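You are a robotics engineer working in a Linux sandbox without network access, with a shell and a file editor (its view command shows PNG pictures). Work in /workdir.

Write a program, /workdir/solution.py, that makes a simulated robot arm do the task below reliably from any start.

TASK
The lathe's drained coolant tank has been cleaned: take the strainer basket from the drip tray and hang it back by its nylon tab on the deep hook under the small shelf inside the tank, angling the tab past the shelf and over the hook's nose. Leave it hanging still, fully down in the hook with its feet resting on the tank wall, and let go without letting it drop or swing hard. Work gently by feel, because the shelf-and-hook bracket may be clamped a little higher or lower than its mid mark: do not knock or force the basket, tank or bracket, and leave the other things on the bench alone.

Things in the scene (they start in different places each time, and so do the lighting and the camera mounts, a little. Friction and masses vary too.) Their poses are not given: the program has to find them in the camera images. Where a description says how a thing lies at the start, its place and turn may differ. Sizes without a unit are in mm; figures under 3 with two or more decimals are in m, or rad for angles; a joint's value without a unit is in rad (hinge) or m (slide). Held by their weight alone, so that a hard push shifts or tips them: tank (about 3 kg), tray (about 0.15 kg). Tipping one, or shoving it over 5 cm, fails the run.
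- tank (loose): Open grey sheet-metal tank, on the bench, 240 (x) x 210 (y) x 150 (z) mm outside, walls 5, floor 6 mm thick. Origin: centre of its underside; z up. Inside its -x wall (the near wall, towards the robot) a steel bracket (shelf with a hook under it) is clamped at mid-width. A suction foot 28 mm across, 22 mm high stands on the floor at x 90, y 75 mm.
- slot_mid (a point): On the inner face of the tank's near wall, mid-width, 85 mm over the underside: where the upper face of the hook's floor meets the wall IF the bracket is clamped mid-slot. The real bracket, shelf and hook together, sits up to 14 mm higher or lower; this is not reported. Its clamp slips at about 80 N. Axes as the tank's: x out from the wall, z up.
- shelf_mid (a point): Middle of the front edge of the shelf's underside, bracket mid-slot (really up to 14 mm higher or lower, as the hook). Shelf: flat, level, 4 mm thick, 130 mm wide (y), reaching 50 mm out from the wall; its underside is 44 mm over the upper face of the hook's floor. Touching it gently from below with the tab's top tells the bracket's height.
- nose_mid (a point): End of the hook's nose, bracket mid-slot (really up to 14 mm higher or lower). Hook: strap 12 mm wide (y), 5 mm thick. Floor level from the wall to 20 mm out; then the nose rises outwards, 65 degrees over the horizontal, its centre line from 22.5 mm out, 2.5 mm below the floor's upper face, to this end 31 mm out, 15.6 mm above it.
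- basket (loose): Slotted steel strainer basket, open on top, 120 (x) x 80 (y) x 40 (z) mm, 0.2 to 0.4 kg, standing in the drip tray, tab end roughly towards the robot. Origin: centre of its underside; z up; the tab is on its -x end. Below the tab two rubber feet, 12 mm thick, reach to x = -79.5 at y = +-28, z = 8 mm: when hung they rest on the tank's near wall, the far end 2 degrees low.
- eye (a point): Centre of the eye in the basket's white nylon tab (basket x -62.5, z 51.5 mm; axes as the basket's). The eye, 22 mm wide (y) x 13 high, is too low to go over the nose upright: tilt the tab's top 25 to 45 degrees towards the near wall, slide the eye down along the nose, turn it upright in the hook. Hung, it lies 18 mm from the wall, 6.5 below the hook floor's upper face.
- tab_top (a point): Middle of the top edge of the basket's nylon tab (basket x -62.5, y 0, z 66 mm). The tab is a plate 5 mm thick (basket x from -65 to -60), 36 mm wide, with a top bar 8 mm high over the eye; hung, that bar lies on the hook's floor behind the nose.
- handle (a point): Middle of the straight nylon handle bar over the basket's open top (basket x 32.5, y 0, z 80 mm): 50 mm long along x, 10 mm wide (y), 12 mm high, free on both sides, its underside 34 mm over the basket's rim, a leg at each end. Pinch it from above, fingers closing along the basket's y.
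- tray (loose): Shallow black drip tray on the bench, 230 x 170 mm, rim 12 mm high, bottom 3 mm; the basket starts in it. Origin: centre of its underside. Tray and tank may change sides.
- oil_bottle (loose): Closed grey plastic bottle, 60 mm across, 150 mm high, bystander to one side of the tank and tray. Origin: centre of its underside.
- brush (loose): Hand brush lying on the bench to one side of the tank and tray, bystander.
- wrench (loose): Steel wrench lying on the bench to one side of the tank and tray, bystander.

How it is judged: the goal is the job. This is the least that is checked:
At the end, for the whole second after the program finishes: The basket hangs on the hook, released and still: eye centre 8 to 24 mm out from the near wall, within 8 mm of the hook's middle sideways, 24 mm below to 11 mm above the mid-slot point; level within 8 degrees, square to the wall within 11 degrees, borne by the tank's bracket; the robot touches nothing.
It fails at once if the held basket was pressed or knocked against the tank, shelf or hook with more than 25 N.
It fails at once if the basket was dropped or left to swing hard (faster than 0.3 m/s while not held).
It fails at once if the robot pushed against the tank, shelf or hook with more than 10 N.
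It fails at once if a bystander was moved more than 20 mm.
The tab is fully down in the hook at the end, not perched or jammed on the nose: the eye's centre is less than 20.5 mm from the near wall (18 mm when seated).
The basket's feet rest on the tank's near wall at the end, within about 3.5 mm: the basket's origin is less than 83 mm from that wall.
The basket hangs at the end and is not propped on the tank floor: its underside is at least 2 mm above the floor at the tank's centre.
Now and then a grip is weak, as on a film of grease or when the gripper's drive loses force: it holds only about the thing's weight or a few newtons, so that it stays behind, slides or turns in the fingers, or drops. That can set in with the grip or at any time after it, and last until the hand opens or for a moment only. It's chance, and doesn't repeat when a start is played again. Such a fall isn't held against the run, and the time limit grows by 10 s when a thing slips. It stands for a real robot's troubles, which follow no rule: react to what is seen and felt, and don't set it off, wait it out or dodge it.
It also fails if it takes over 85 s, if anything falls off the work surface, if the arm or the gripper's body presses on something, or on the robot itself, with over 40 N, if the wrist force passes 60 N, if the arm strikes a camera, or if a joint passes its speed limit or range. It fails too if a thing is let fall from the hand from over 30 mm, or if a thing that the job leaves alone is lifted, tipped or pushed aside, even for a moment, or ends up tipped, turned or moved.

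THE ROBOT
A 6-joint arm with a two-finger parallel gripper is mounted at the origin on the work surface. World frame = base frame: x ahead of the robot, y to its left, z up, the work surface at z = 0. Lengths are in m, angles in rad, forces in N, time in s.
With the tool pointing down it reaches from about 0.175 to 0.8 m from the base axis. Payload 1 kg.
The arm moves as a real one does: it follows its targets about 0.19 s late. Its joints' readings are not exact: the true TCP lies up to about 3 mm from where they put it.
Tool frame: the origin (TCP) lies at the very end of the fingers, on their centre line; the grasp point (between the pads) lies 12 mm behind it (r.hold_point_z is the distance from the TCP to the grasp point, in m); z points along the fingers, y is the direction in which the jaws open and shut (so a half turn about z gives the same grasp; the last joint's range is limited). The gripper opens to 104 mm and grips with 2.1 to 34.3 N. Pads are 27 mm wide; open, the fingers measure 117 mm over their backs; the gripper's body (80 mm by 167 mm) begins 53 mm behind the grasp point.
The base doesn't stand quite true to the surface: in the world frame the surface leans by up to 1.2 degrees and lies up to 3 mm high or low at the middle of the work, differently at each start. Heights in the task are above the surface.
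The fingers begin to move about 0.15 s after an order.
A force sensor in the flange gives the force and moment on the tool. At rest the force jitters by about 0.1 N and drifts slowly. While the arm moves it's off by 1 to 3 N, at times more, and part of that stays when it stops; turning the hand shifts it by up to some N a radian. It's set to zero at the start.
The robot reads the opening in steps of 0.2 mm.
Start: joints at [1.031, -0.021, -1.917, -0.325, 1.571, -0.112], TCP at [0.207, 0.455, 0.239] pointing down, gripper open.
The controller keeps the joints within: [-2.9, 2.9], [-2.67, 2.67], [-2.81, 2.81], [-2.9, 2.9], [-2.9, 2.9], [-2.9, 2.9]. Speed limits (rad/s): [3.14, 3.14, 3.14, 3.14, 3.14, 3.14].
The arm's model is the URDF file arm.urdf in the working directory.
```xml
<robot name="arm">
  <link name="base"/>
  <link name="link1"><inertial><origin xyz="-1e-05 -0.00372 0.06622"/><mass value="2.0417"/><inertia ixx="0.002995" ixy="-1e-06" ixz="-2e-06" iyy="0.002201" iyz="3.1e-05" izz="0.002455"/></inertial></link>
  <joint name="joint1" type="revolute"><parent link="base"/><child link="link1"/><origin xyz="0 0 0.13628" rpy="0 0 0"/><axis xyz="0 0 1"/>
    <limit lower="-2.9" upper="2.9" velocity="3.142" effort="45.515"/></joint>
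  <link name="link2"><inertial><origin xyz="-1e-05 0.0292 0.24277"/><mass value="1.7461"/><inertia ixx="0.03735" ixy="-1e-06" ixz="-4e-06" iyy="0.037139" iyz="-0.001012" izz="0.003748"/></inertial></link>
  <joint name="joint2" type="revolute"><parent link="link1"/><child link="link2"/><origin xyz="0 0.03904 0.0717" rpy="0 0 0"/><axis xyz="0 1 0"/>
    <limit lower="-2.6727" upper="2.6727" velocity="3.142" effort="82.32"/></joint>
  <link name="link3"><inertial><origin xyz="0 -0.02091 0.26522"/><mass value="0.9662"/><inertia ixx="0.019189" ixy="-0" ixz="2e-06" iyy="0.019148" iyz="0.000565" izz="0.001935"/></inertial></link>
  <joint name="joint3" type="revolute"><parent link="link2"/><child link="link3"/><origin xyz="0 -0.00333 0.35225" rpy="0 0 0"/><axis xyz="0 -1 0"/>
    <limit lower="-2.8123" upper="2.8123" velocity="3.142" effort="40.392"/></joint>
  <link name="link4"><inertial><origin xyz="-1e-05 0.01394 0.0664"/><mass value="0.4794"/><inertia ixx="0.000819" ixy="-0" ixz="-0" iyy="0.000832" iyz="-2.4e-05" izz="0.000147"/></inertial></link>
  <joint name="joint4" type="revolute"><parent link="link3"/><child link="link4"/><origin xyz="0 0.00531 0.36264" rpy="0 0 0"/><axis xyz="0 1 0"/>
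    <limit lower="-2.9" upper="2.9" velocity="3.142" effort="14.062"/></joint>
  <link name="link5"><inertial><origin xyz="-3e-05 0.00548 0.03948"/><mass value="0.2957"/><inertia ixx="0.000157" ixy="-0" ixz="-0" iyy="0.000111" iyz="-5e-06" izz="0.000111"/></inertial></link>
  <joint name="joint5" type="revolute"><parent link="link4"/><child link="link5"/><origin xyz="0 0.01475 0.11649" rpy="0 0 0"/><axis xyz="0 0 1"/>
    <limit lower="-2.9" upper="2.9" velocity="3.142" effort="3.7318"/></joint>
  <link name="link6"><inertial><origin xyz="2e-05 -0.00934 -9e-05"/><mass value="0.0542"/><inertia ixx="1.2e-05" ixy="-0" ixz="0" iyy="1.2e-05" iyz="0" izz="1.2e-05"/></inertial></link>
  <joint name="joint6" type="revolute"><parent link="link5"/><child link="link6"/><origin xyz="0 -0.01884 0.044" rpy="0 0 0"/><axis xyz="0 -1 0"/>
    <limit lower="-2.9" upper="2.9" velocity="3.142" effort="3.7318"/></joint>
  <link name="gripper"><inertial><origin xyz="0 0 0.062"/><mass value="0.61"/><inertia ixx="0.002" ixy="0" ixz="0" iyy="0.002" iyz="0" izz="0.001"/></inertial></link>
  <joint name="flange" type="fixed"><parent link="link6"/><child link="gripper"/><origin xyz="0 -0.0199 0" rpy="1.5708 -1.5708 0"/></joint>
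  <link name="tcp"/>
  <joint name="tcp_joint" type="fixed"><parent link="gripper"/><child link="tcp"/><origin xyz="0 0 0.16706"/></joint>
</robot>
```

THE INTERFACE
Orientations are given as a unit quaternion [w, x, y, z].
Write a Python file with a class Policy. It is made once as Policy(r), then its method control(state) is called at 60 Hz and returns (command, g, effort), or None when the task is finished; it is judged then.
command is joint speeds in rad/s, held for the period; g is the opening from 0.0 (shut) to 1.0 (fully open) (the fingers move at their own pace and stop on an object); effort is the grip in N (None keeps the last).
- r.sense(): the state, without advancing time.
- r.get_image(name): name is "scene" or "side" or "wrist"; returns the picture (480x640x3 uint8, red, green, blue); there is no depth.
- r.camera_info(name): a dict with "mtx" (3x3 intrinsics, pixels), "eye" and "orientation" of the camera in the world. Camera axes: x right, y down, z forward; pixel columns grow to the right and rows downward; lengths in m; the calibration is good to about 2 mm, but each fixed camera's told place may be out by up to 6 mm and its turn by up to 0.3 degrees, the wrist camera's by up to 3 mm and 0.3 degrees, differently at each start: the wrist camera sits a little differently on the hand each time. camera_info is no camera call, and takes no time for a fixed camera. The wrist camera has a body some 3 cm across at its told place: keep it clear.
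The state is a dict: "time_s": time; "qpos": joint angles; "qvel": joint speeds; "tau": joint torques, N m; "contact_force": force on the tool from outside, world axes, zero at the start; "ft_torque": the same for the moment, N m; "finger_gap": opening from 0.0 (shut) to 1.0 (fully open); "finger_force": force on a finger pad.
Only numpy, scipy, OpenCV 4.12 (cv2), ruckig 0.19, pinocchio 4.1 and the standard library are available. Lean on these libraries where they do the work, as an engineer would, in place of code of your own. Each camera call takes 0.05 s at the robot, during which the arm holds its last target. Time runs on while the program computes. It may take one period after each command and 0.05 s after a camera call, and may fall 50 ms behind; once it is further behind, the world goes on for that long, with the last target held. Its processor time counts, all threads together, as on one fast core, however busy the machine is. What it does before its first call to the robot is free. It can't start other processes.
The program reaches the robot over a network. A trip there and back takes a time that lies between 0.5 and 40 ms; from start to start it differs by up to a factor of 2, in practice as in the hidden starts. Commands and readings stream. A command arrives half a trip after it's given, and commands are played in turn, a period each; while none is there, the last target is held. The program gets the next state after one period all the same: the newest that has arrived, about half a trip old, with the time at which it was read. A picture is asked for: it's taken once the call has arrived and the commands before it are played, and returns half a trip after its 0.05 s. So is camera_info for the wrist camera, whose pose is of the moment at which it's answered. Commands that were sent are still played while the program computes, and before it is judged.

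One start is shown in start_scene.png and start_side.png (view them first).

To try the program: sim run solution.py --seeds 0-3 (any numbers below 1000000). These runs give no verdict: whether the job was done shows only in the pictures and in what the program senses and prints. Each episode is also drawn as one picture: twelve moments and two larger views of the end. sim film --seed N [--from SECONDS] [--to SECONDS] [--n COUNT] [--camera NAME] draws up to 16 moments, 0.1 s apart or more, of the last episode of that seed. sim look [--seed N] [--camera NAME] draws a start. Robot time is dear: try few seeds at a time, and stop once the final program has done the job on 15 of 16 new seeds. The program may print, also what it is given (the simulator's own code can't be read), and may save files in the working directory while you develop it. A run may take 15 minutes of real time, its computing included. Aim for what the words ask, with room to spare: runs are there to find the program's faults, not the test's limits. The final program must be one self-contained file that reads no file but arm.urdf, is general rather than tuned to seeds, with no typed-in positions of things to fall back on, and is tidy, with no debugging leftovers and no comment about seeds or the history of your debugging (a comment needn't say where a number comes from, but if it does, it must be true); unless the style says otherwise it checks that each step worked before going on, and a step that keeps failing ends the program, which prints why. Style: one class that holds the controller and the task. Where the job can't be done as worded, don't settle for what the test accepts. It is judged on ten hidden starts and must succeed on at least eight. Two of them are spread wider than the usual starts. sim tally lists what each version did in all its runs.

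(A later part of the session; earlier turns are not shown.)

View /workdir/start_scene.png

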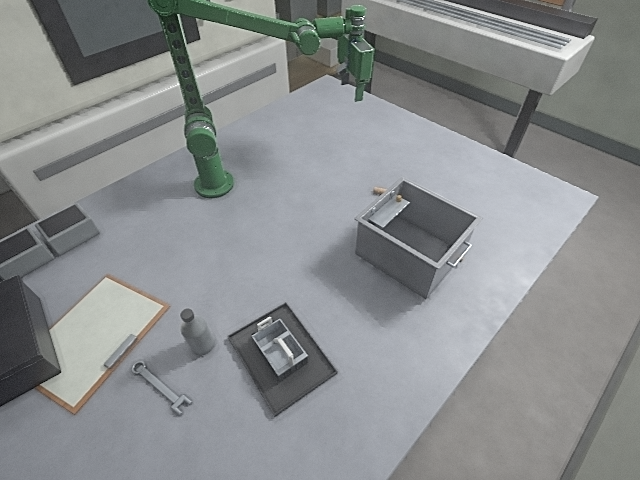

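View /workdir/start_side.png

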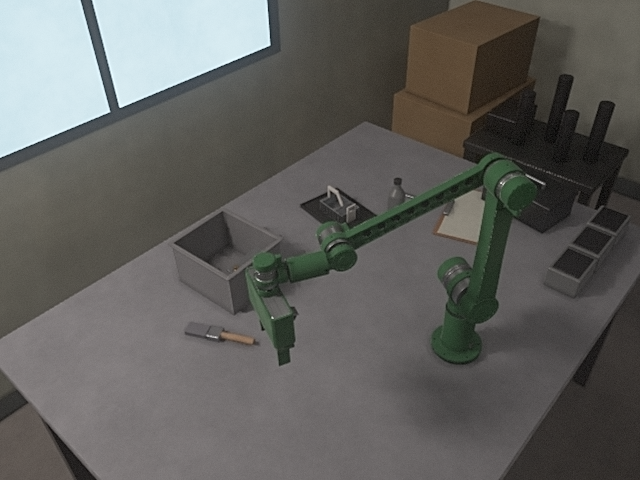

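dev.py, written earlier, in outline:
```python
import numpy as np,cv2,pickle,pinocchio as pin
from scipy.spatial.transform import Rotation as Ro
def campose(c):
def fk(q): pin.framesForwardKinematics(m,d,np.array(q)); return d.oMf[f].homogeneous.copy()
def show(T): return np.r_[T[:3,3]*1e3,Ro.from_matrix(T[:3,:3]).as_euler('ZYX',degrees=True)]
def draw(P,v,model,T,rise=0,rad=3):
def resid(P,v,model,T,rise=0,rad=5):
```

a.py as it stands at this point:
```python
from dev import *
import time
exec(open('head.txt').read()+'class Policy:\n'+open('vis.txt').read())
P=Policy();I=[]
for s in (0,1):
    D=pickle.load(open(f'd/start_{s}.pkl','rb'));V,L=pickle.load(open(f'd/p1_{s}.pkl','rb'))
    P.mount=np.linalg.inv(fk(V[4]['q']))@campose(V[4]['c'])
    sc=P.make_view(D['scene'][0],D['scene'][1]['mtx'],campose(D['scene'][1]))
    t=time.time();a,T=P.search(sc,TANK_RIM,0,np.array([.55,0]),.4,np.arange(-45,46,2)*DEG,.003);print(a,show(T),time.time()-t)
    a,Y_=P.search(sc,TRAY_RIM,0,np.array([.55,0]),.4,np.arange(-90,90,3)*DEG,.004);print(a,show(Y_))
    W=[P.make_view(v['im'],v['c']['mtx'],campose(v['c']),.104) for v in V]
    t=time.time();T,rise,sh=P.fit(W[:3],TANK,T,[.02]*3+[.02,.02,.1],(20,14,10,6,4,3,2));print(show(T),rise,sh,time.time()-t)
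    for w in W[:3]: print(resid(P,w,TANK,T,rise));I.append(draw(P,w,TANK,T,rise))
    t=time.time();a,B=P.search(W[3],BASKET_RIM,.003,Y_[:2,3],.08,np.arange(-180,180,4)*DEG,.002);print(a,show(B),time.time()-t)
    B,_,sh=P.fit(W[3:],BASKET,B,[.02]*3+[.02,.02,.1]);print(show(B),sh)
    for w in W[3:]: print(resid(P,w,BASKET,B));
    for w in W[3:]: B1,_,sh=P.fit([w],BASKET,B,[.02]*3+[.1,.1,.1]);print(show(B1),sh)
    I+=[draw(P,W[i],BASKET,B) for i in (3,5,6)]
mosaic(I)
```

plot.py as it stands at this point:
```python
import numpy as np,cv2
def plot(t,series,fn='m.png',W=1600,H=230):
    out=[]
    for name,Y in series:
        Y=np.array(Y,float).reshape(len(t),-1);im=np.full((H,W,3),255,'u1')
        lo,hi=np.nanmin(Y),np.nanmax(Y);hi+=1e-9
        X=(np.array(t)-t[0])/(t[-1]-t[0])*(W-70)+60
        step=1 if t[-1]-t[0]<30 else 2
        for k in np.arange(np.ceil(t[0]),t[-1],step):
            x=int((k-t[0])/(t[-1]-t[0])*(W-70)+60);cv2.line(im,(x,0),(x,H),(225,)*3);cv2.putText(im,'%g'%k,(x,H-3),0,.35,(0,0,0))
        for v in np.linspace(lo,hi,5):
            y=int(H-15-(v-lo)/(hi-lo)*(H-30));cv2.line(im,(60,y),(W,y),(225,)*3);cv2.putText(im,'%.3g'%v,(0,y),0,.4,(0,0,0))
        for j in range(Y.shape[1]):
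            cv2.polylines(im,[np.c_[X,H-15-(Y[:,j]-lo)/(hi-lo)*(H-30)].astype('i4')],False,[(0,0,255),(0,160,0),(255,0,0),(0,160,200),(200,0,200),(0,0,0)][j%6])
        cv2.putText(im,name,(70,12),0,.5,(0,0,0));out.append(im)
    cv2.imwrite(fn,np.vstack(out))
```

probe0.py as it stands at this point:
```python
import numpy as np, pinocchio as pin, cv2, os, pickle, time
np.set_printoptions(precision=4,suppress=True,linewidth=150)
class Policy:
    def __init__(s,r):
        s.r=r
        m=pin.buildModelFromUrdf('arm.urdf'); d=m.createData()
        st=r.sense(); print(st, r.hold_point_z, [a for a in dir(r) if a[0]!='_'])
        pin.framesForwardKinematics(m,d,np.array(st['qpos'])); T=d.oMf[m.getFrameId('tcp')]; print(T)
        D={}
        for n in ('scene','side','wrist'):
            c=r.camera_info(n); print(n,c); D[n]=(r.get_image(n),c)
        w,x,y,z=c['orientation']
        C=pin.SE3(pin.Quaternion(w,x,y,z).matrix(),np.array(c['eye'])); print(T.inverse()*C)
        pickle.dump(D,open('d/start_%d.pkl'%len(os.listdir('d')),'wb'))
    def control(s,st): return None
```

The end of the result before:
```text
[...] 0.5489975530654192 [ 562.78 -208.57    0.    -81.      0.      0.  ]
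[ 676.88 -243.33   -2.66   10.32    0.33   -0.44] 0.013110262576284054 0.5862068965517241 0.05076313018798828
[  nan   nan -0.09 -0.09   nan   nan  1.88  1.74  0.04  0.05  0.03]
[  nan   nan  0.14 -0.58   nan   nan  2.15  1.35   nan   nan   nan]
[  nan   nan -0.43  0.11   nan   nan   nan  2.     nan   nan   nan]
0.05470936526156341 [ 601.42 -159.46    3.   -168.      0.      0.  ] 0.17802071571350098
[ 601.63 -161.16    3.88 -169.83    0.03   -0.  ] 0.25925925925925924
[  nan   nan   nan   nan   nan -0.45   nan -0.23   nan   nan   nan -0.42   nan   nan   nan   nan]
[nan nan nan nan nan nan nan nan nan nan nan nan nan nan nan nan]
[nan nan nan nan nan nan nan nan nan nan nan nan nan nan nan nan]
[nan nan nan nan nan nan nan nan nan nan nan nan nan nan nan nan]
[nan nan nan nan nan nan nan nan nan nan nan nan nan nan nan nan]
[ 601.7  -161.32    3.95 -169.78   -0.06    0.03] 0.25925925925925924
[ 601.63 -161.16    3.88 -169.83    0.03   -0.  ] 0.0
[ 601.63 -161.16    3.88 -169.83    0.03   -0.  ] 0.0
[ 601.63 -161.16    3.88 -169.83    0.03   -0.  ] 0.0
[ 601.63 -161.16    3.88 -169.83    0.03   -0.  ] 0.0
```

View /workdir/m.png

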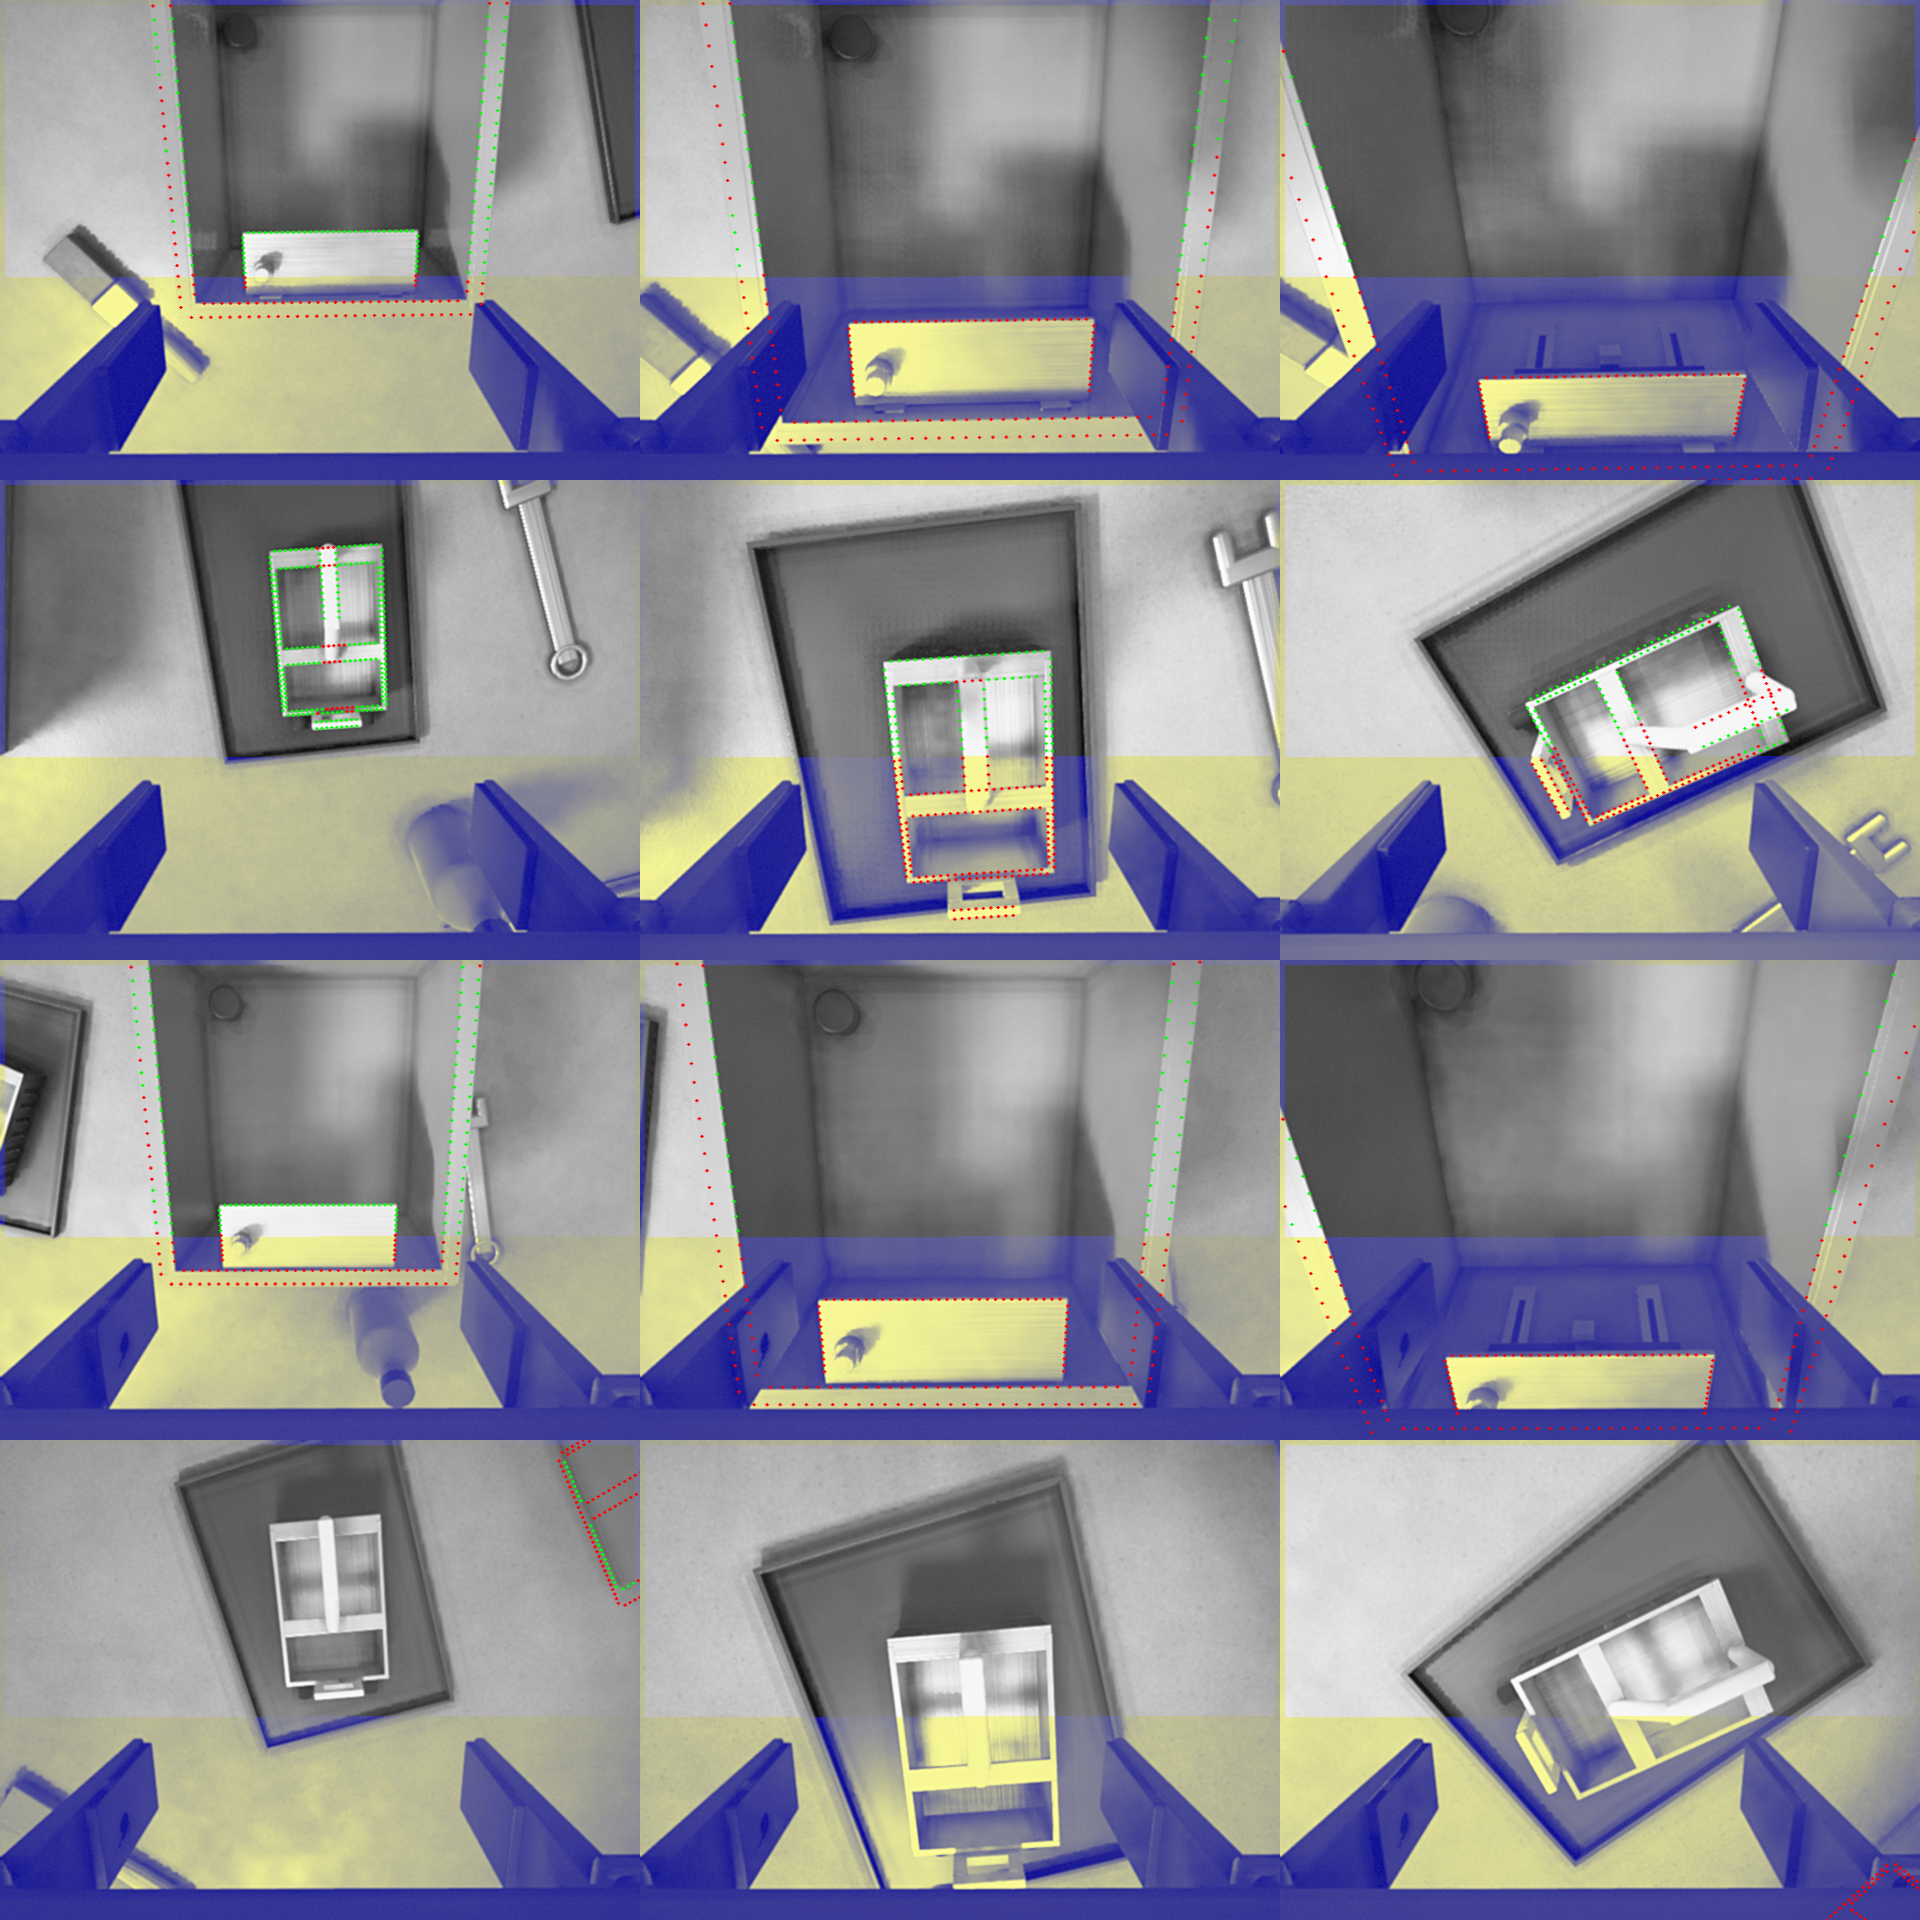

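```bash
cd /workdir; cat > a.py <<'E'
from dev import *
V,L=pickle.load(open(f'd/p1_0.pkl','rb'));M=np.linalg.inv(fk(V[4]['q']))@campose(V[4]['c']);K=V[4]['c']['mtx']
for l,r in [((160.5,305),(474.5,303.5)),((166,370),(469.5,369)),((107,372),(528,370)),((121,448),(518,447)),((150,301),(487,300)),((18,420),(620,417))]:
    a=M[:3,:3]@np.linalg.solve(K,[*l,1]);b=M[:3,:3]@np.linalg.solve(K,[*r,1]);a/=a[2];b/=b[2]
    t=.104/(b[1]-a[1]);print((M[:3,3]+a*t)*1e3,(M[:3,3]+b*t)*1e3)
E
python a.py
```

```text
[  9.72 -51.78  -0.1 ] [10.18 52.22 -0.1 ]
[-13.88 -51.72  -1.14] [-13.58  52.28  -1.14]
[  9.73 -51.61 -41.62] [ 10.2   52.39 -41.62]
[-13.2  -51.12 -40.77] [-12.99  52.88 -40.77]
[ 15.2  -51.41  -9.73] [15.45 52.59 -9.73]
[ 20.6  -51.2  -75.18] [ 21.11  52.8  -75.18]
```

```bash
cd /workdir; python - <<'E'
h=open('head.txt').read(); v=open('vis.txt').read()
h=h.replace("import pinocchio as pin\n","import pinocchio as pin\nimport ruckig\n")
h=h.replace("outline(-126, 126, -111, 111, 150, 0)","outline(-128, 128, -113, 113, 150, 0)")
h=h.replace('''boxes((-126, -115, -111, 111, 0, 150), (115, 126, -111, 111, 0, 150),
                       (-126, 126, 100, 111, 0, 150), (-126, 126, -111, -100, 0, 150))''','''boxes((-128, -115, -113, 113, 0, 150), (115, 128, -113, 113, 0, 150),
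                       (-128, 128, 100, 113, 0, 150), (-128, 128, -113, -100, 0, 150))''')
h=h.replace('''outline(-9, 48, -37, 37, 40, -1)
              + outline(-57, -21, -37, 37, 40, -1))''','''outline(-9.5, 48, -36.8, 36.8, 40, -1)
              + outline(-56.8, -21.5, -36.8, 36.8, 40, -1))''')
h+='''PADS = {"edges": [edge for s in (-1, 1) for edge in (
            (np.array([-11.8, 52 * s, 0]) * MM, np.array([11.8, 52 * s, 0]) * MM, Z, -1, False),
            (np.array([-11.8, 52 * s, 0]) * MM, np.array([-11.8, 52 * s, -40]) * MM, -X, -1, False))],
        "boxes": boxes()}

# The hand.
DOWN = np.diag([1.0, -1.0, -1.0, 1.0])
OPENING = 104 * MM
GRIP = 34.0
GRASP = pose(np.array([22, 0, 65]) * MM) @ DOWN     # TCP on the basket, as near its centre of mass as the bar allows

# Points of the basket, in its own frame.
EYE = np.array([-62.5, 0, 51.5]) * MM
BAR = np.array([-62.5, 0, 58]) * MM                 # middle of the top bar's underside
TAB_TOP = np.array([-60, 0, 66]) * MM               # highest edge of the tilted tab
SILL = np.array([-65, 0, 45]) * MM                  # outer lower edge of the eye
SOLE = np.array([[-79.5, 0, 2], [-60, 0, 0], [60, 0, 0]]) * MM

# The hook's frame: origin where its floor meets the wall, x out from the wall, z up.
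SLOT_MID = np.array([-115, 0, 85]) * MM
SHELF = 44 * MM
NOSE_SLOPE = 65 * DEG
NOSE_ROOT = 20.9 * MM                               # where the nose's inner face leaves the floor
NOSE_OUTER = 25.7 * MM + 0.8 * MM                   # the nose's outer face, extended to the floor's level

THREAD_TILT = 38 * DEG
CARRY_TILT = 22 * DEG                               # centre of mass about under the fingers
CARRY_HEIGHT = 0.185
FEEL_SPEED = 4 * MM
FEEL = 0.05                                         # N m of moment that count as a touch
BUMP = 0.2                                          # N m that count as an unplanned contact
ATTEMPTS = 4


'''
h=h.replace("25.7 * MM + 0.8 * MM                   #","26.5 * MM                              #")
v=v.replace("for z in (-63, -75)]]","for z in (-105, -115)]]")
v=v.replace('''            share = np.sum(np.abs(misfit(x)) < 1.5) / visible
''','''        good = np.concatenate([m[0] for m in matches])[np.abs(misfit(x)) < 1.5]
        seen = np.concatenate([m[3] for m in matches])
        lengthwise = np.abs(samples[1][:, 0]) > 0.5
        share = min(group[good].sum() / max(group[seen].sum(), 10) for group in (lengthwise, ~lengthwise))
''').replace("            visible = sum(m[3] for m in matches)\n","").replace("        share = 0.0\n","")
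v=v.replace("normal[seen], 0","normal[seen], seen").replace("normal[found], len(seen)","normal[found], seen").replace("(sample numbers, pixels, normals, number visible)","(samples found, pixels, normals, samples visible)")
v=v.replace("and the share of the visible edge points that the fit explains.","and the share of the visible edge points that the fit explains (of the\n        lengthwise or of the crosswise edges, whichever is less).")
main='''class Policy:
    """Controller and task. The task is a generator that yields one joint target per period.

    A step that fails raises RuntimeError; the basket is then put down, found again and gripped anew.
    """

    def __init__(self, r):
        self.r = r
        self.model = pin.buildModelFromUrdf("arm.urdf")
        self.data = self.model.createData()
        self.tcp = self.model.getFrameId("tcp")
        self.state = r.sense()
        self.q = np.array(self.state["qpos"])
        self.gap, self.effort = OPENING, GRIP
        self.history = deque(maxlen=30)     # recent (pitch moment, force, joints)
        self.mount = self.wrist_mtx = None  # wrist camera in the tool frame, and its intrinsics
        self.tank = self.hook = None        # poses in the world
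        self.rise = 0.0                     # bracket over its mid mark
        self.tray = None                    # where the basket is looked for and put back
        self.basket = None                  # last known pose in the world, while it isn't held
        self.held = None                    # basket in the tool frame, while it is held
        self.script = self.task()

    def control(self, state):
        self.state = state
        axis = self.fk(state["qpos"])[:3, 1]
        self.history.append(np.r_[axis @ state["ft_torque"], state["contact_force"], state["qpos"]])
        target = next(self.script, None)
        if target is None:
            return None
        speed = np.clip((target - self.q) / DT, -2.5, 2.5)
        self.q = self.q + speed * DT
        return speed, self.gap / OPENING, self.effort

    def say(self, text):
        print(f"{self.state['time_s']:5.1f} s  {text}")

    # ------------------------------------------------------------------ the task

    def task(self):
        try:
            yield from self.survey()
            for attempt in range(ATTEMPTS + 1):
                yield from self.find_basket()
                if self.is_hung():
                    self.say("done: the basket hangs in the hook")
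                    return
                if attempt == ATTEMPTS:
                    raise RuntimeError(f"the basket is not hung after {ATTEMPTS} attempts")
                try:
                    yield from self.hang()
                except RuntimeError as fault:
                    self.say(f"attempt {attempt + 1} failed: {fault}")
                    yield from self.put_down()
                yield from self.let_go()
        except RuntimeError as fault:
            self.say(f"giving up: {fault}")

    def hang(self):
        yield from self.grip()
        if not self.is_threaded():
            yield from (self.back_out() if self.in_tank(self.basket_now()) else self.fetch())
            yield from self.enter()
            yield from self.feel_shelf()
            yield from self.thread()
        yield from self.seat()

    def survey(self):
        """Calibrates the wrist camera on the finger pads, and finds the tank, its bracket and the tray."""
        yield from self.wait(0.3)
        info = self.r.camera_info("wrist")
        self.wrist_mtx = info["mtx"]
        self.mount = np.linalg.inv(self.hand()) @ self.camera_pose(info)
        view = self.make_view(self.r.get_image("wrist"), self.wrist_mtx, self.mount)
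        pads, _, share = self.fit([view], PADS, np.eye(4), [3 * MM] * 3 + [1e-4] * 3, (16, 10, 6, 3, 2))
        if share > 0.5:
            self.mount = np.linalg.inv(pads) @ self.mount

        info = self.r.camera_info("scene")
        scene = self.make_view(self.r.get_image("scene"), info["mtx"], self.camera_pose(info))
        workspace = np.array([0.5, 0.0]), 0.45
        _, tank = self.search(scene, TANK_RIM, 0.0, *workspace, np.arange(-60, 61, 2.5) * DEG, 3.5 * MM)
        corners = np.array([(x, y, z) for x in (-130, 130) for y in (-115, 115) for z in (0, 150)]) * MM
        cv2.fillConvexPoly(scene["free"], cv2.convexHull(self.project(scene, apply(tank, corners)).astype(np.int32)), 0)
        _, self.tray = self.search(scene, TRAY_RIM, 0.0, *workspace, np.arange(-90, 90, 4) * DEG, 5 * MM)

        yield from self.travel(self.overview(tank, 0.30))
        yield from self.wait(0.5)
        self.q = np.array(self.state["qpos"])
        views = [(yield from self.look())]
        _, tank = self.search(views[0], TANK_RIM, 0.0, tank[:2, 3], 0.04, yaw_of(tank) + np.arange(-6, 7) * DEG, 2 * MM)
        spread = [0.01] * 3 + [0.02] * 3
        fits = [self.fit(views, TANK, tank, spread, (14, 10, 6, 4, 3, 2), rise) for rise in (-0.01, 0.0, 0.01)]
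        tank, rise, _ = max(fits, key=lambda f: f[2])
        yield from self.travel(self.reachable(tank @ pose([-0.055, 0, 0.23]) @ DOWN))
        views.append((yield from self.look()))
        tank, self.rise, share = self.fit(views, TANK, tank, spread, rise=rise)
        if share < 0.4 or abs(self.rise) > 18 * MM:
            raise RuntimeError("the tank and its shelf were not found")
        self.set_tank(tank)
        self.say(f"tank at {np.round(tank[:2, 3], 3)}, bracket {self.rise / MM:+.1f} mm by sight")

    def set_tank(self, tank):
        self.tank = tank
        self.hook = tank @ pose(SLOT_MID + self.rise * Z)

    def find_basket(self):
        """Finds the basket where it was last known to be, or else anywhere near there, the tray or the tank."""
        spread = [0.02] * 3 + [0.3] * 3
        if self.basket is not None:
            basket, _, share = self.fit([(yield from self.look())], BASKET, self.basket, spread)
            if share > 0.65:
                self.basket = basket
                return
        for spot in [self.basket] * (self.basket is not None) + [self.tray, self.tank]:
            yaw = yaw_of(self.tank) if self.in_tank(spot) else np.arctan2(spot[1, 3], spot[0, 3]) / 2
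            yield from self.travel(self.overview(pose(spot[:3, 3] * [1, 1, 0], yaw), 0.22))
            view = yield from self.look()
            _, flat = self.search(view, BASKET_RIM, 5 * MM, spot[:2, 3], 0.12, np.arange(-180, 180, 4) * DEG, 2 * MM)
            guesses = [flat] + [self.placed(EYE, 20 * MM, 0.0, tilt * DEG) for tilt in (0, -15, 15)]
            guesses += [flat @ pose([0, 0, 0.015], turn, tilt * DEG) for turn in (0, np.pi) for tilt in (0, -20, 20)]
            basket, share = self.best_fit(view, guesses, spread)
            if share > 0.55:
                self.basket = basket
                return
        raise RuntimeError("the basket was not found standing upright")

    def grip(self):
        above = pose([0, 0, -35 * MM])
        yield from self.travel(self.reachable(self.basket @ GRASP @ above))
        basket, _, share = self.fit([(yield from self.look())], BASKET, self.basket, [0.01] * 3 + [0.05] * 3)
        if share < 0.5:
            raise RuntimeError("the basket was not seen from close by")
        self.basket = basket
        if not self.in_tank(basket):
            self.tray = basket
        self.gap, self.effort = 40 * MM, GRIP
        yield from self.move(self.reachable(basket @ GRASP @ above), 0.05)
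        if (yield from self.move(self.reachable(basket @ GRASP), 0.05, limit=BUMP)):
            raise RuntimeError("the hand bumped into something on its way to the handle")
        yield from self.settle()
        self.gap = 0.0
        yield from self.wait(1.5, lambda: self.jaws() < 13 * MM)
        yield from self.wait(0.3)
        if not 7 * MM < self.jaws() < 14 * MM:
            raise RuntimeError("the fingers did not close on the handle")
        self.held = np.linalg.inv(self.hand()) @ basket
        yield from self.see_held()

    def fetch(self):
        """Lifts the basket and carries it over the tank."""
        start = self.basket_now()
        lifted = pose(12 * MM * Z) @ start
        yield from self.carry(lifted, 0.05)
        yield from self.check_grip()
        high = pose(np.r_[start[:2, 3], self.tank[2, 3] + CARRY_HEIGHT + 0.03], yaw_of(start), CARRY_TILT)
        yield from self.carry(high, 0.2)
        over = self.placed(EYE, 78 * MM, CARRY_HEIGHT + 0.055 - SLOT_MID[2] - self.rise, CARRY_TILT)
        yield from self.carry(over, 0.25)
        yield from self.check_grip()

    def back_out(self):
        """Takes a basket that is in the tank, but not on the hook, clear of the bracket."""
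        basket = self.basket_now()
        yield from self.carry(pose(4 * MM * Z) @ basket, 0.02, limit=BUMP)
        eye = self.in_hook(EYE)
        tilt = self.tilt()
        yield from self.carry(self.placed(EYE, 78 * MM, eye[2], tilt), 0.05, limit=2 * BUMP)
        yield from self.check_grip()

    def enter(self):
        """Brings the tilted tab to the level between nose and shelf, and measures the tank again from there."""
        if (yield from self.carry(self.placed(EYE, 74 * MM, 22 * MM, THREAD_TILT), 0.09, EYE, 2 * BUMP)):
            raise RuntimeError("the basket bumped into something on its way into the tank")
        view = yield from self.check_grip()
        tank, _, share = self.fit([view], TANK_ALONE, self.tank, [3 * MM] * 3 + [0.004] * 3)
        if share > 0.4:
            self.set_tank(tank)

    def feel_shelf(self):
        """Takes the bracket's height from a touch of the tab's top on the shelf's underside."""
        yield from self.approach(TAB_TOP, 40 * MM, SHELF - 7 * MM, THREAD_TILT)
        touch = yield from self.feel(TAB_TOP, 40 * MM, SHELF + 7 * MM, THREAD_TILT, "the shelf")
        yield from self.approach(EYE, 42 * MM, 18 * MM + touch[2] - SHELF, THREAD_TILT)
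        yield from self.check_grip()
        self.hook = self.hook @ pose((touch[2] - SHELF) * Z)
        self.say(f"shelf felt {(touch[2] - SHELF) / MM:+.1f} mm from where it was seen")

    def thread(self):
        """Passes the top bar over the nose until the eye's sill touches the nose, then slides down along it."""
        height = 10.5 * MM
        face = NOSE_OUTER + height / np.tan(NOSE_SLOPE)
        yield from self.approach(SILL, face + 6 * MM, height, THREAD_TILT)
        touch = yield from self.feel(SILL, face - 6 * MM, height, THREAD_TILT, "the nose")
        error = touch[0] - NOSE_OUTER - touch[2] / np.tan(NOSE_SLOPE)
        yield from self.approach(SILL, face + error + 2 * MM, height, THREAD_TILT)
        yield from self.check_grip()
        self.hook = self.hook @ pose(error * X)
        self.say(f"nose felt {error / MM:+.1f} mm from where it was seen")
        yield from self.approach(BAR, 18 * MM, 4 * MM, THREAD_TILT, 0.015)

    def seat(self):
        """Turns the basket upright in the hook, and lays its bar on the floor and the nose, its feet on the wall."""
        tilt = 5 * DEG
        yield from self.approach(BAR, 16.5 * MM, 2.5 * MM, tilt)
        yield from self.check_grip()
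        floor = (yield from self.feel(BAR, 16.5 * MM, -4 * MM, tilt, "the hook's floor"))[2]
        yield from self.approach(BAR, 16.5 * MM, floor + 0.8 * MM, tilt)
        nose = (yield from self.feel(BAR, 23 * MM, floor + 0.8 * MM, tilt, "the nose's inner face"))[0]
        yield from self.approach(BAR, nose - 0.8 * MM, floor + 0.5 * MM, tilt)
        yield from self.feel(BAR, nose - 0.8 * MM, floor + 0.5 * MM, -7 * DEG, "the wall")
        self.say(f"seated: bar at {nose / MM:.1f}, {floor / MM:.1f} mm, tilt {self.tilt() / DEG:.1f} degrees")
        yield from self.carry(self.placed(BAR, nose - 0.5 * MM, floor - 0.3 * MM, self.tilt()), FEEL_SPEED)
        yield from self.check_grip()

    def put_down(self):
        """Rests a basket that is still in the hand: in the hook if it is on it, else in the tank or the tray."""
        yield from self.wait(0.1)

    def let_go(self):
        """Eases the grip so that the basket settles, opens the hand and draws it back."""
        if self.held is not None:
            self.basket = self.basket_now()
            self.held = None
            for self.effort in np.linspace(self.effort, 2.1, 30):
                yield self.q
            yield from self.wait(0.4)
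        self.gap, self.effort = 50 * MM, 10.0
        yield from self.wait(1.5, lambda: self.jaws() > 45 * MM)
        yield from self.move(self.reachable(self.fk(self.q) @ pose([0, 0, -0.05])), 0.08)
        self.gap = OPENING
        yield from self.wait(1.0, lambda: self.jaws() > 100 * MM)

    # ------------------------------------------------------------------ where things are

    def jaws(self):
        return self.state["finger_gap"] * OPENING

    def basket_now(self):
        return self.basket if self.held is None else self.hand() @ self.held

    def in_hook(self, point):
        """A point of the basket in the hook's frame."""
        return apply(np.linalg.inv(self.hook) @ self.basket_now(), point)

    def tilt(self):
        return np.arcsin((np.linalg.inv(self.hook) @ self.basket_now())[2, 0])

    def placed(self, point, out, up, tilt):
        """World pose of the tilted basket with one of its points at a place in the hook's frame."""
        return self.hook @ pose([out, 0, up], tilt=tilt) @ pose(-point)

    def in_tank(self, T):
        """Whether a pose lies in or over the tank."""
        x, y, _ = apply(np.linalg.inv(self.tank), T[:3, 3])
        return abs(x) < 0.115 and abs(y) < 0.1

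    def is_threaded(self):
        out, side, up = self.in_hook(BAR)
        return 0 < out < NOSE_ROOT + max(up, 0) / np.tan(NOSE_SLOPE) and abs(side) < 8 * MM and -4 * MM < up < 14 * MM

    def is_hung(self):
        return (self.is_threaded() and self.in_hook(BAR)[2] < 4 * MM and self.in_hook(EYE)[0] < 21 * MM
                and -6 * DEG < self.tilt() < 2 * DEG)

    def see_held(self):
        """Measures the basket in the hand. Returns the picture."""
        view = yield from self.look()
        before = self.hand() @ self.held
        spread = [0.01, 0.004, 0.01, 0.02, 0.3, 0.02]
        pinch = (np.linalg.inv(self.held) @ pose([0, 0, -0.015]))[:3, 3]
        guesses = [before @ pose(pinch - drop * Z, tilt=turn * DEG) @ pose(-pinch)
                   for turn in (0, -8, 8, -16, 16, -25, 25, -35, 35) for drop in (0, 0.008, 0.016)]
        basket, share = self.best_fit(view, guesses, spread)
        if share < 0.45:
            raise RuntimeError("the basket is not seen in the hand")
        self.held = np.linalg.inv(self.hand()) @ basket
        return view

    def check_grip(self):
        """Fails if the basket has moved in the fingers. Returns the picture."""
        before = self.held
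        view = yield from self.see_held()
        slip = unstep(np.linalg.inv(before @ pose(EYE)) @ self.held @ pose(EYE))
        shift, turn = np.linalg.norm(slip[:3]), np.linalg.norm(slip[3:])
        if shift > 3.5 * MM or turn > 3 * DEG:
            raise RuntimeError(f"the basket slipped in the fingers ({shift / MM:.0f} mm, {turn / DEG:.0f} degrees)")
        self.held = before
        return view

    # ------------------------------------------------------------------ motion

    def fk(self, q):
        pin.framesForwardKinematics(self.model, self.data, np.asarray(q))
        return self.data.oMf[self.tcp].homogeneous.copy()

    def hand(self):
        return self.fk(self.state["qpos"])

    def ik(self, T, q):
        """Joints near q that put the TCP at a pose, or None."""
        for _ in range(60):
            error = pin.log6(pin.SE3(np.linalg.inv(self.fk(q)) @ T)).vector
            if np.abs(error).max() < 1e-6:
                return q if np.abs(q).max() < 2.85 and q[2] < -0.25 else None
            J = pin.computeFrameJacobian(self.model, self.data, q, self.tcp)
            dq = np.linalg.solve(J.T @ J + 1e-6 * np.eye(6), J.T @ error)
            q = q + dq * min(1.0, 0.3 / np.abs(dq).max())
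        return None

    def reachable(self, T):
        """The pose, with the hand leaning back towards the robot as far as its reach demands."""
        for lean in range(0, 31, 3):
            leaning = T @ pose(tilt=-lean * DEG)
            if self.ik(leaning, self.q) is not None:
                return leaning
        raise RuntimeError(f"{np.round(T[:3, 3], 3)} is out of reach")

    def overview(self, T, height):
        """Hand pose from which the camera looks straight down on a place."""
        return self.reachable(T @ pose([-0.035, 0, height], tilt=15 * DEG) @ DOWN)

    @staticmethod
    def profile(goal, speed, ramp):
        """Jerk-limited course from zero to a goal, one value per period."""
        n = len(goal)
        plan, course = ruckig.InputParameter(n), ruckig.Trajectory(n)
        plan.current_position, plan.target_position = [0.0] * n, list(goal)
        plan.max_velocity, plan.max_acceleration, plan.max_jerk = ([speed / ramp ** k] * n for k in range(3))
        plan.synchronization = ruckig.Synchronization.Phase
        ruckig.Ruckig(n).calculate(plan, course)
        for t in np.arange(DT, course.duration + DT, DT):
            yield np.array(course.at_time(min(t, course.duration))[0])

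    def wait(self, seconds, until=lambda: False):
        for _ in range(round(seconds / DT)):
            if until():
                return
            yield self.q

    def settle(self):
        yield from self.wait(0.2)
        yield from self.wait(0.8, lambda: np.abs(self.state["qpos"] - self.q).max() < 8e-4)

    def travel(self, T):
        """Moves the empty hand to a pose, keeping it over the top of the tank while it goes sideways."""
        here = self.fk(self.q)
        clear = self.tank[2, 3] + 0.21 if self.tank is not None else 0.21
        sideways = np.linalg.norm(T[:2, 3] - here[:2, 3]) > 0.02
        stops = [pose((clear - P[2, 3]) * Z) @ P for P in (here, T) if sideways and P[2, 3] < clear - 0.01]
        for stop in stops + [T]:
            start, goal = self.q, self.ik(self.reachable(stop), self.q)
            for offset in self.profile(goal - start, 1.0, 0.25):
                yield start + offset

    def move(self, T, speed, pivot=np.zeros(3), limit=None):
        """Moves the hand to a pose, a point of the tool frame going straight.

        With a limit on the change of moment, it stops at a contact and returns the hand's pose at that moment.
        """
        start = self.fk(self.q) @ pose(pivot)
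        way = unstep(np.linalg.inv(start) @ T @ pose(pivot))
        length = max(np.linalg.norm(way[:3]), 0.07 * np.linalg.norm(way[3:]), 1e-6)
        course = [s[0] / length for s in self.profile([length], speed, min(0.1 + speed, 0.25))]
        for s in course + [1.0] * (12 if limit else 0):
            if self.held is not None and self.jaws() < 5 * MM:
                raise RuntimeError("the basket fell out of the fingers")
            if limit and self.contact(limit):
                joints = self.history[-3][4:]
                for q in np.linspace(self.q, joints, 4)[1:]:
                    yield q
                return self.fk(joints).tolist()
            q = self.ik(start @ step(way * s) @ pose(-pivot), self.q)
            if q is None:
                raise RuntimeError("the path leaves the arm's reach")
            yield q
        return None

    def contact(self, limit):
        """Compares the newest readings with those of a moment ago, since the sensor's zero wanders."""
        readings = np.array(self.history)[:, :4]
        change = readings[-3:].mean(0) - readings[:10].mean(0)
        return abs(change[0]) > limit or np.linalg.norm(change[1:]) > 7.0

    def carry(self, basket, speed, point=np.zeros(3), limit=None):
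        """Moves the held basket to a pose, one of its points going straight."""
        return (yield from self.move(basket @ np.linalg.inv(self.held), speed, apply(self.held, point), limit))

    def approach(self, point, out, up, tilt, speed=0.025):
        """Brings a point of the basket to a place in the hook's frame, where no contact is expected."""
        if (yield from self.carry(self.placed(point, out, up, tilt), speed, point, BUMP)):
            raise RuntimeError(f"unexpected contact with the eye at {np.round(self.in_hook(EYE) / MM)} mm")

    def feel(self, point, out, up, tilt, what):
        """Creeps towards a place until the basket touches. Returns where the point was then, in the hook's frame."""
        yield from self.wait(0.3)
        hand = yield from self.carry(self.placed(point, out, up, tilt), FEEL_SPEED, point, FEEL)
        if not hand:
            raise RuntimeError(f"{what} was not felt")
        yield from self.wait(0.5)
        return apply(np.linalg.inv(self.hook) @ hand @ self.held, point)

'''
v=v.replace('''    @staticmethod
    def project(''','''    @staticmethod
    def camera_pose(info):
        T = pose(info["eye"])
        T[:3, :3] = Rotation.from_quat(np.roll(info["orientation"], -1)).as_matrix()
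        return T

    def look(self):
        """Takes a wrist picture once the arm is at rest."""
        yield from self.settle()
        image = self.r.get_image("wrist")
        yield self.q
        return self.make_view(image, self.wrist_mtx, self.hand() @ self.mount, self.jaws())

    @staticmethod
    def project(''')
v+='''
    def best_fit(self, view, guesses, spread):
        """Fits the basket from one guess after another until a fit is convincing: (pose, share)."""
        best = (guesses[0], 0.0)
        for guess in guesses:
            basket, _, share = self.fit([view], BASKET, guess, spread)
            if share > best[1]:
                best = (basket, share)
            if share > 0.8:
                break
        return best
'''
h=h.replace("TRAY_RIM =",'TANK_ALONE = {"edges": TANK_RIM, "boxes": TANK["boxes"]}\nTRAY_RIM =')
open('solution.py','w').write(h+main+v)
E
cat > hook.txt <<'E'

import pickle, os
Base = Policy
class Policy(Base):
    def __init__(s, r):
        s.L=[]; s.V=[]; s.F=[]; s.E=[]
        super().__init__(r)
        s.tag='%05d'%(abs(r.camera_info('scene')['eye'][0])*1e6%1e5); print('tag',s.tag)
    def make_view(s,image,mtx,camera,gap=None):
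        v=super().make_view(image,mtx,camera,gap); v['id']=len(s.V); s.V.append((image,mtx,camera,gap,s.state['time_s'],s.mount)); return v
    def fit(s,views,model,guess,spread,*a,**k):
        o=super().fit(views,model,guess,spread,*a,**k)
        name=[n for n in ('TANK','TANK_ALONE','BASKET','PADS') if globals()[n] is model][0]
        s.F.append(([v['id'] for v in views],name,guess,o))
        if VERB and name!='BASKET': print('      fit',name,np.round(unstep(np.linalg.inv(guess)@o[0])*[1e3,1e3,1e3,57,57,57],1),round(o[1]*1e3,1),round(o[2],2))
        return o
    def best_fit(s,view,g,sp):
        n=len(s.F); o=super().best_fit(view,g,sp); s.F.append(([view['id']],'BASKET',g[0],(o[0],0,o[1])))
        if VERB: print('      %.1f best'%s.state['time_s'],len(s.F)-n-1,np.round(unstep(np.linalg.inv(g[0]@pose(EYE))@o[0]@pose(EYE))*[1e3,1e3,1e3,57,57,57],1),round(o[1],2))
        return o
    def is_hung(s):
        o=super().is_hung()
        if s.in_tank(s.basket):
            T=np.linalg.inv(s.tank@pose(SLOT_MID))@s.basket
            print('      eye(hook)',np.round(s.in_hook(EYE)*1e3,1),'eye(slot)',np.round(apply(T,EYE)*1e3,1),'origin',round(T[0,3]*1e3,1),'ypr',np.round(Rotation.from_matrix(T[:3,:3]).as_euler('ZYX',degrees=True),1))
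        return o
    def control(s,st):
        o=super().control(st)
        e=np.r_[s.in_hook(EYE)*1e3,s.tilt()/DEG] if s.held is not None else np.zeros(4)
        s.L.append((st,s.q.copy(),e,s.history[-1][0]))
        if o is None: pickle.dump((s.L,s.V,s.F),open(f'd/r_{s.tag}.pkl','wb'))
        elif WEAK and s.held is not None:
            if not hasattr(s,'t0'): s.t0=st['time_s']; s.w=WEAK[int(s.tag)%len(WEAK)]; print('weak',s.w)
            if s.w[0]<=st['time_s']-s.t0<s.w[0]+s.w[1] and not hasattr(s,'over'): o=(o[0],o[1] if s.w[2] else .16,s.w[2] or 2.1)
        elif hasattr(s,'t0'): s.over=1
        return o
E
cat > go.sh <<'E'
# usage: go.sh seeds verbose weak
(cat solution.py; echo "VERB=${2:-1}; WEAK=${3:-None}"; cat hook.txt) > trial.py; sim run trial.py --seeds $1
E
cat > ov.py <<'E'
from dev import *
import sys,solution as S
from plot import plot
L,V,F=pickle.load(open(f'd/r_{sys.argv[1]}.pkl','rb'));P=S.Policy.__new__(S.Policy)
last={}
for ids,name,g,o in F:
    for i in ids: last[i,name]=o
I=[]
for (i,name),o in last.items():
    P.mount=V[i][5];v=P.make_view(*V[i][:4]);im=draw(P,v,getattr(S,name),o[0],o[1]);cv2.putText(im,'%d %s t=%.1f %.2f'%(i,name,V[i][4],o[2]),(5,20),0,.7,(0,255,255),2);I.append(im)
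mosaic([cv2.resize(i,None,fx=.75,fy=.75,interpolation=cv2.INTER_AREA) for i in I],c=4)
t0,t1=map(float,sys.argv[2:4]) if len(sys.argv)>2 else (0,999)
L=[l for l in L if t0<l[0]['time_s']<t1];t=[l[0]['time_s'] for l in L]
plot(t,[('F',[l[0]['contact_force']-L[0][0]['contact_force'] for l in L]),('My',[l[3] for l in L]),('eye',[np.clip(l[2],-20,80) for l in L]),('gap,ff',[(l[0]['finger_gap']*104,l[0]['finger_force']) for l in L]),('qerr',[np.clip(l[0]['qpos']-l[1],-.005,.005) for l in L])],'p.png')
E
bash go.sh 0
```

```text
seed 0: ran (72.35 s, 1.84 s of it while the program computed)
  peaks (forces smoothed over 0.04 s; joint_speed as a share of its limit): {'wrist_N': 3.11, 'joint_speed': 0.32}
  printed:
    tag 97648
          fit PADS [-2.2  0.2 -0.4  0.   0.  -0. ] 0.0 1.0
          fit TANK [ 0.4  2.1  3.2  0.7 -0.1 -0.4] 3.6 0.88
          fit TANK [ 0.4  2.1  3.2  0.7 -0.1 -0.4] 3.6 0.88
          fit TANK [ 0.4  2.1  3.2  0.7 -0.1 -0.4] 3.6 0.88
          fit TANK [-0.1  0.3  0.2  0.1  0.  -0. ] 3.8 0.89
      4.8 s  tank at [0.639 0.11 ], bracket +3.8 mm by sight
          6.7 best 1 [ 0.5  0.2  0.1 -0.2 -0.1 -0.5] 0.88
          14.0 best 3 [-1.4 -0.5 -6.   0.3 -0.7 -0.2] 0.8
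          15.7 best 27 [ 1.1 -0.8  4.8 -0.1 -0.  -0.1] 0.79
     15.7 s  attempt 1 failed: the basket slipped in the fingers (5 mm, 0 degrees)
          22.6 best 1 [-0.  -0.4 -0.4  0.4 -0.4 -0.7] 0.86
          29.9 best 27 [-0.3 -1.2 -1.2  0.  -0.7 -0.3] 0.79
          31.7 best 27 [ 0.   0.1 -0.   0.  -0.  -0. ] 0.79
          36.5 best 27 [ 0.5 -0.7  4.1  1.   3.3  0.4] 0.62
     36.5 s  attempt 2 failed: the basket slipped in the fingers (4 mm, 3 degrees)
          42.3 best 1 [-0.5 -2.2  6.1  0.4  0.   1.1] 0.81
          eye(hook) [104.6   2.7 -29.6] eye(slot) [104.6   2.7 -25.8] origin 166.9 ypr [-4.   0.1 -0.4]
          49.7 best 27 [ 33.8  -0.5 -38.1   0.2 -34.8   0.4] 0.11
     49.7 s  attempt 3 failed: the basket is not seen in the hand
          56.6 best 1 [-0.1 -1.8  6.4  0.5  0.3  1. ] 0.81
          eye(hook) [104.6   2.2 -29.3] eye(slot) [104.6   2.2 -25.5] origin 166.6 ypr [-4.1  0.4 -0.3]
          63.9 best 27 [ 13.3  -0.3 -26.8   0.2 -14.9   0.5] 0.09
     63.9 s  attempt 4 failed: the basket is not seen in the hand
          70.8 best 1 [-0.  -1.8  6.5  0.5  0.4  0.8] 0.82
          eye(hook) [104.5   1.6 -29.2] eye(slot) [104.5   1.6 -25.4] origin 166.4 ypr [-4.2  0.5 -0.3]
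     70.8 s  giving up: the basket is not hung after 4 attempts
seed 0 drawn, picture: /workdir/pics/film_5_0.png
1 run
```

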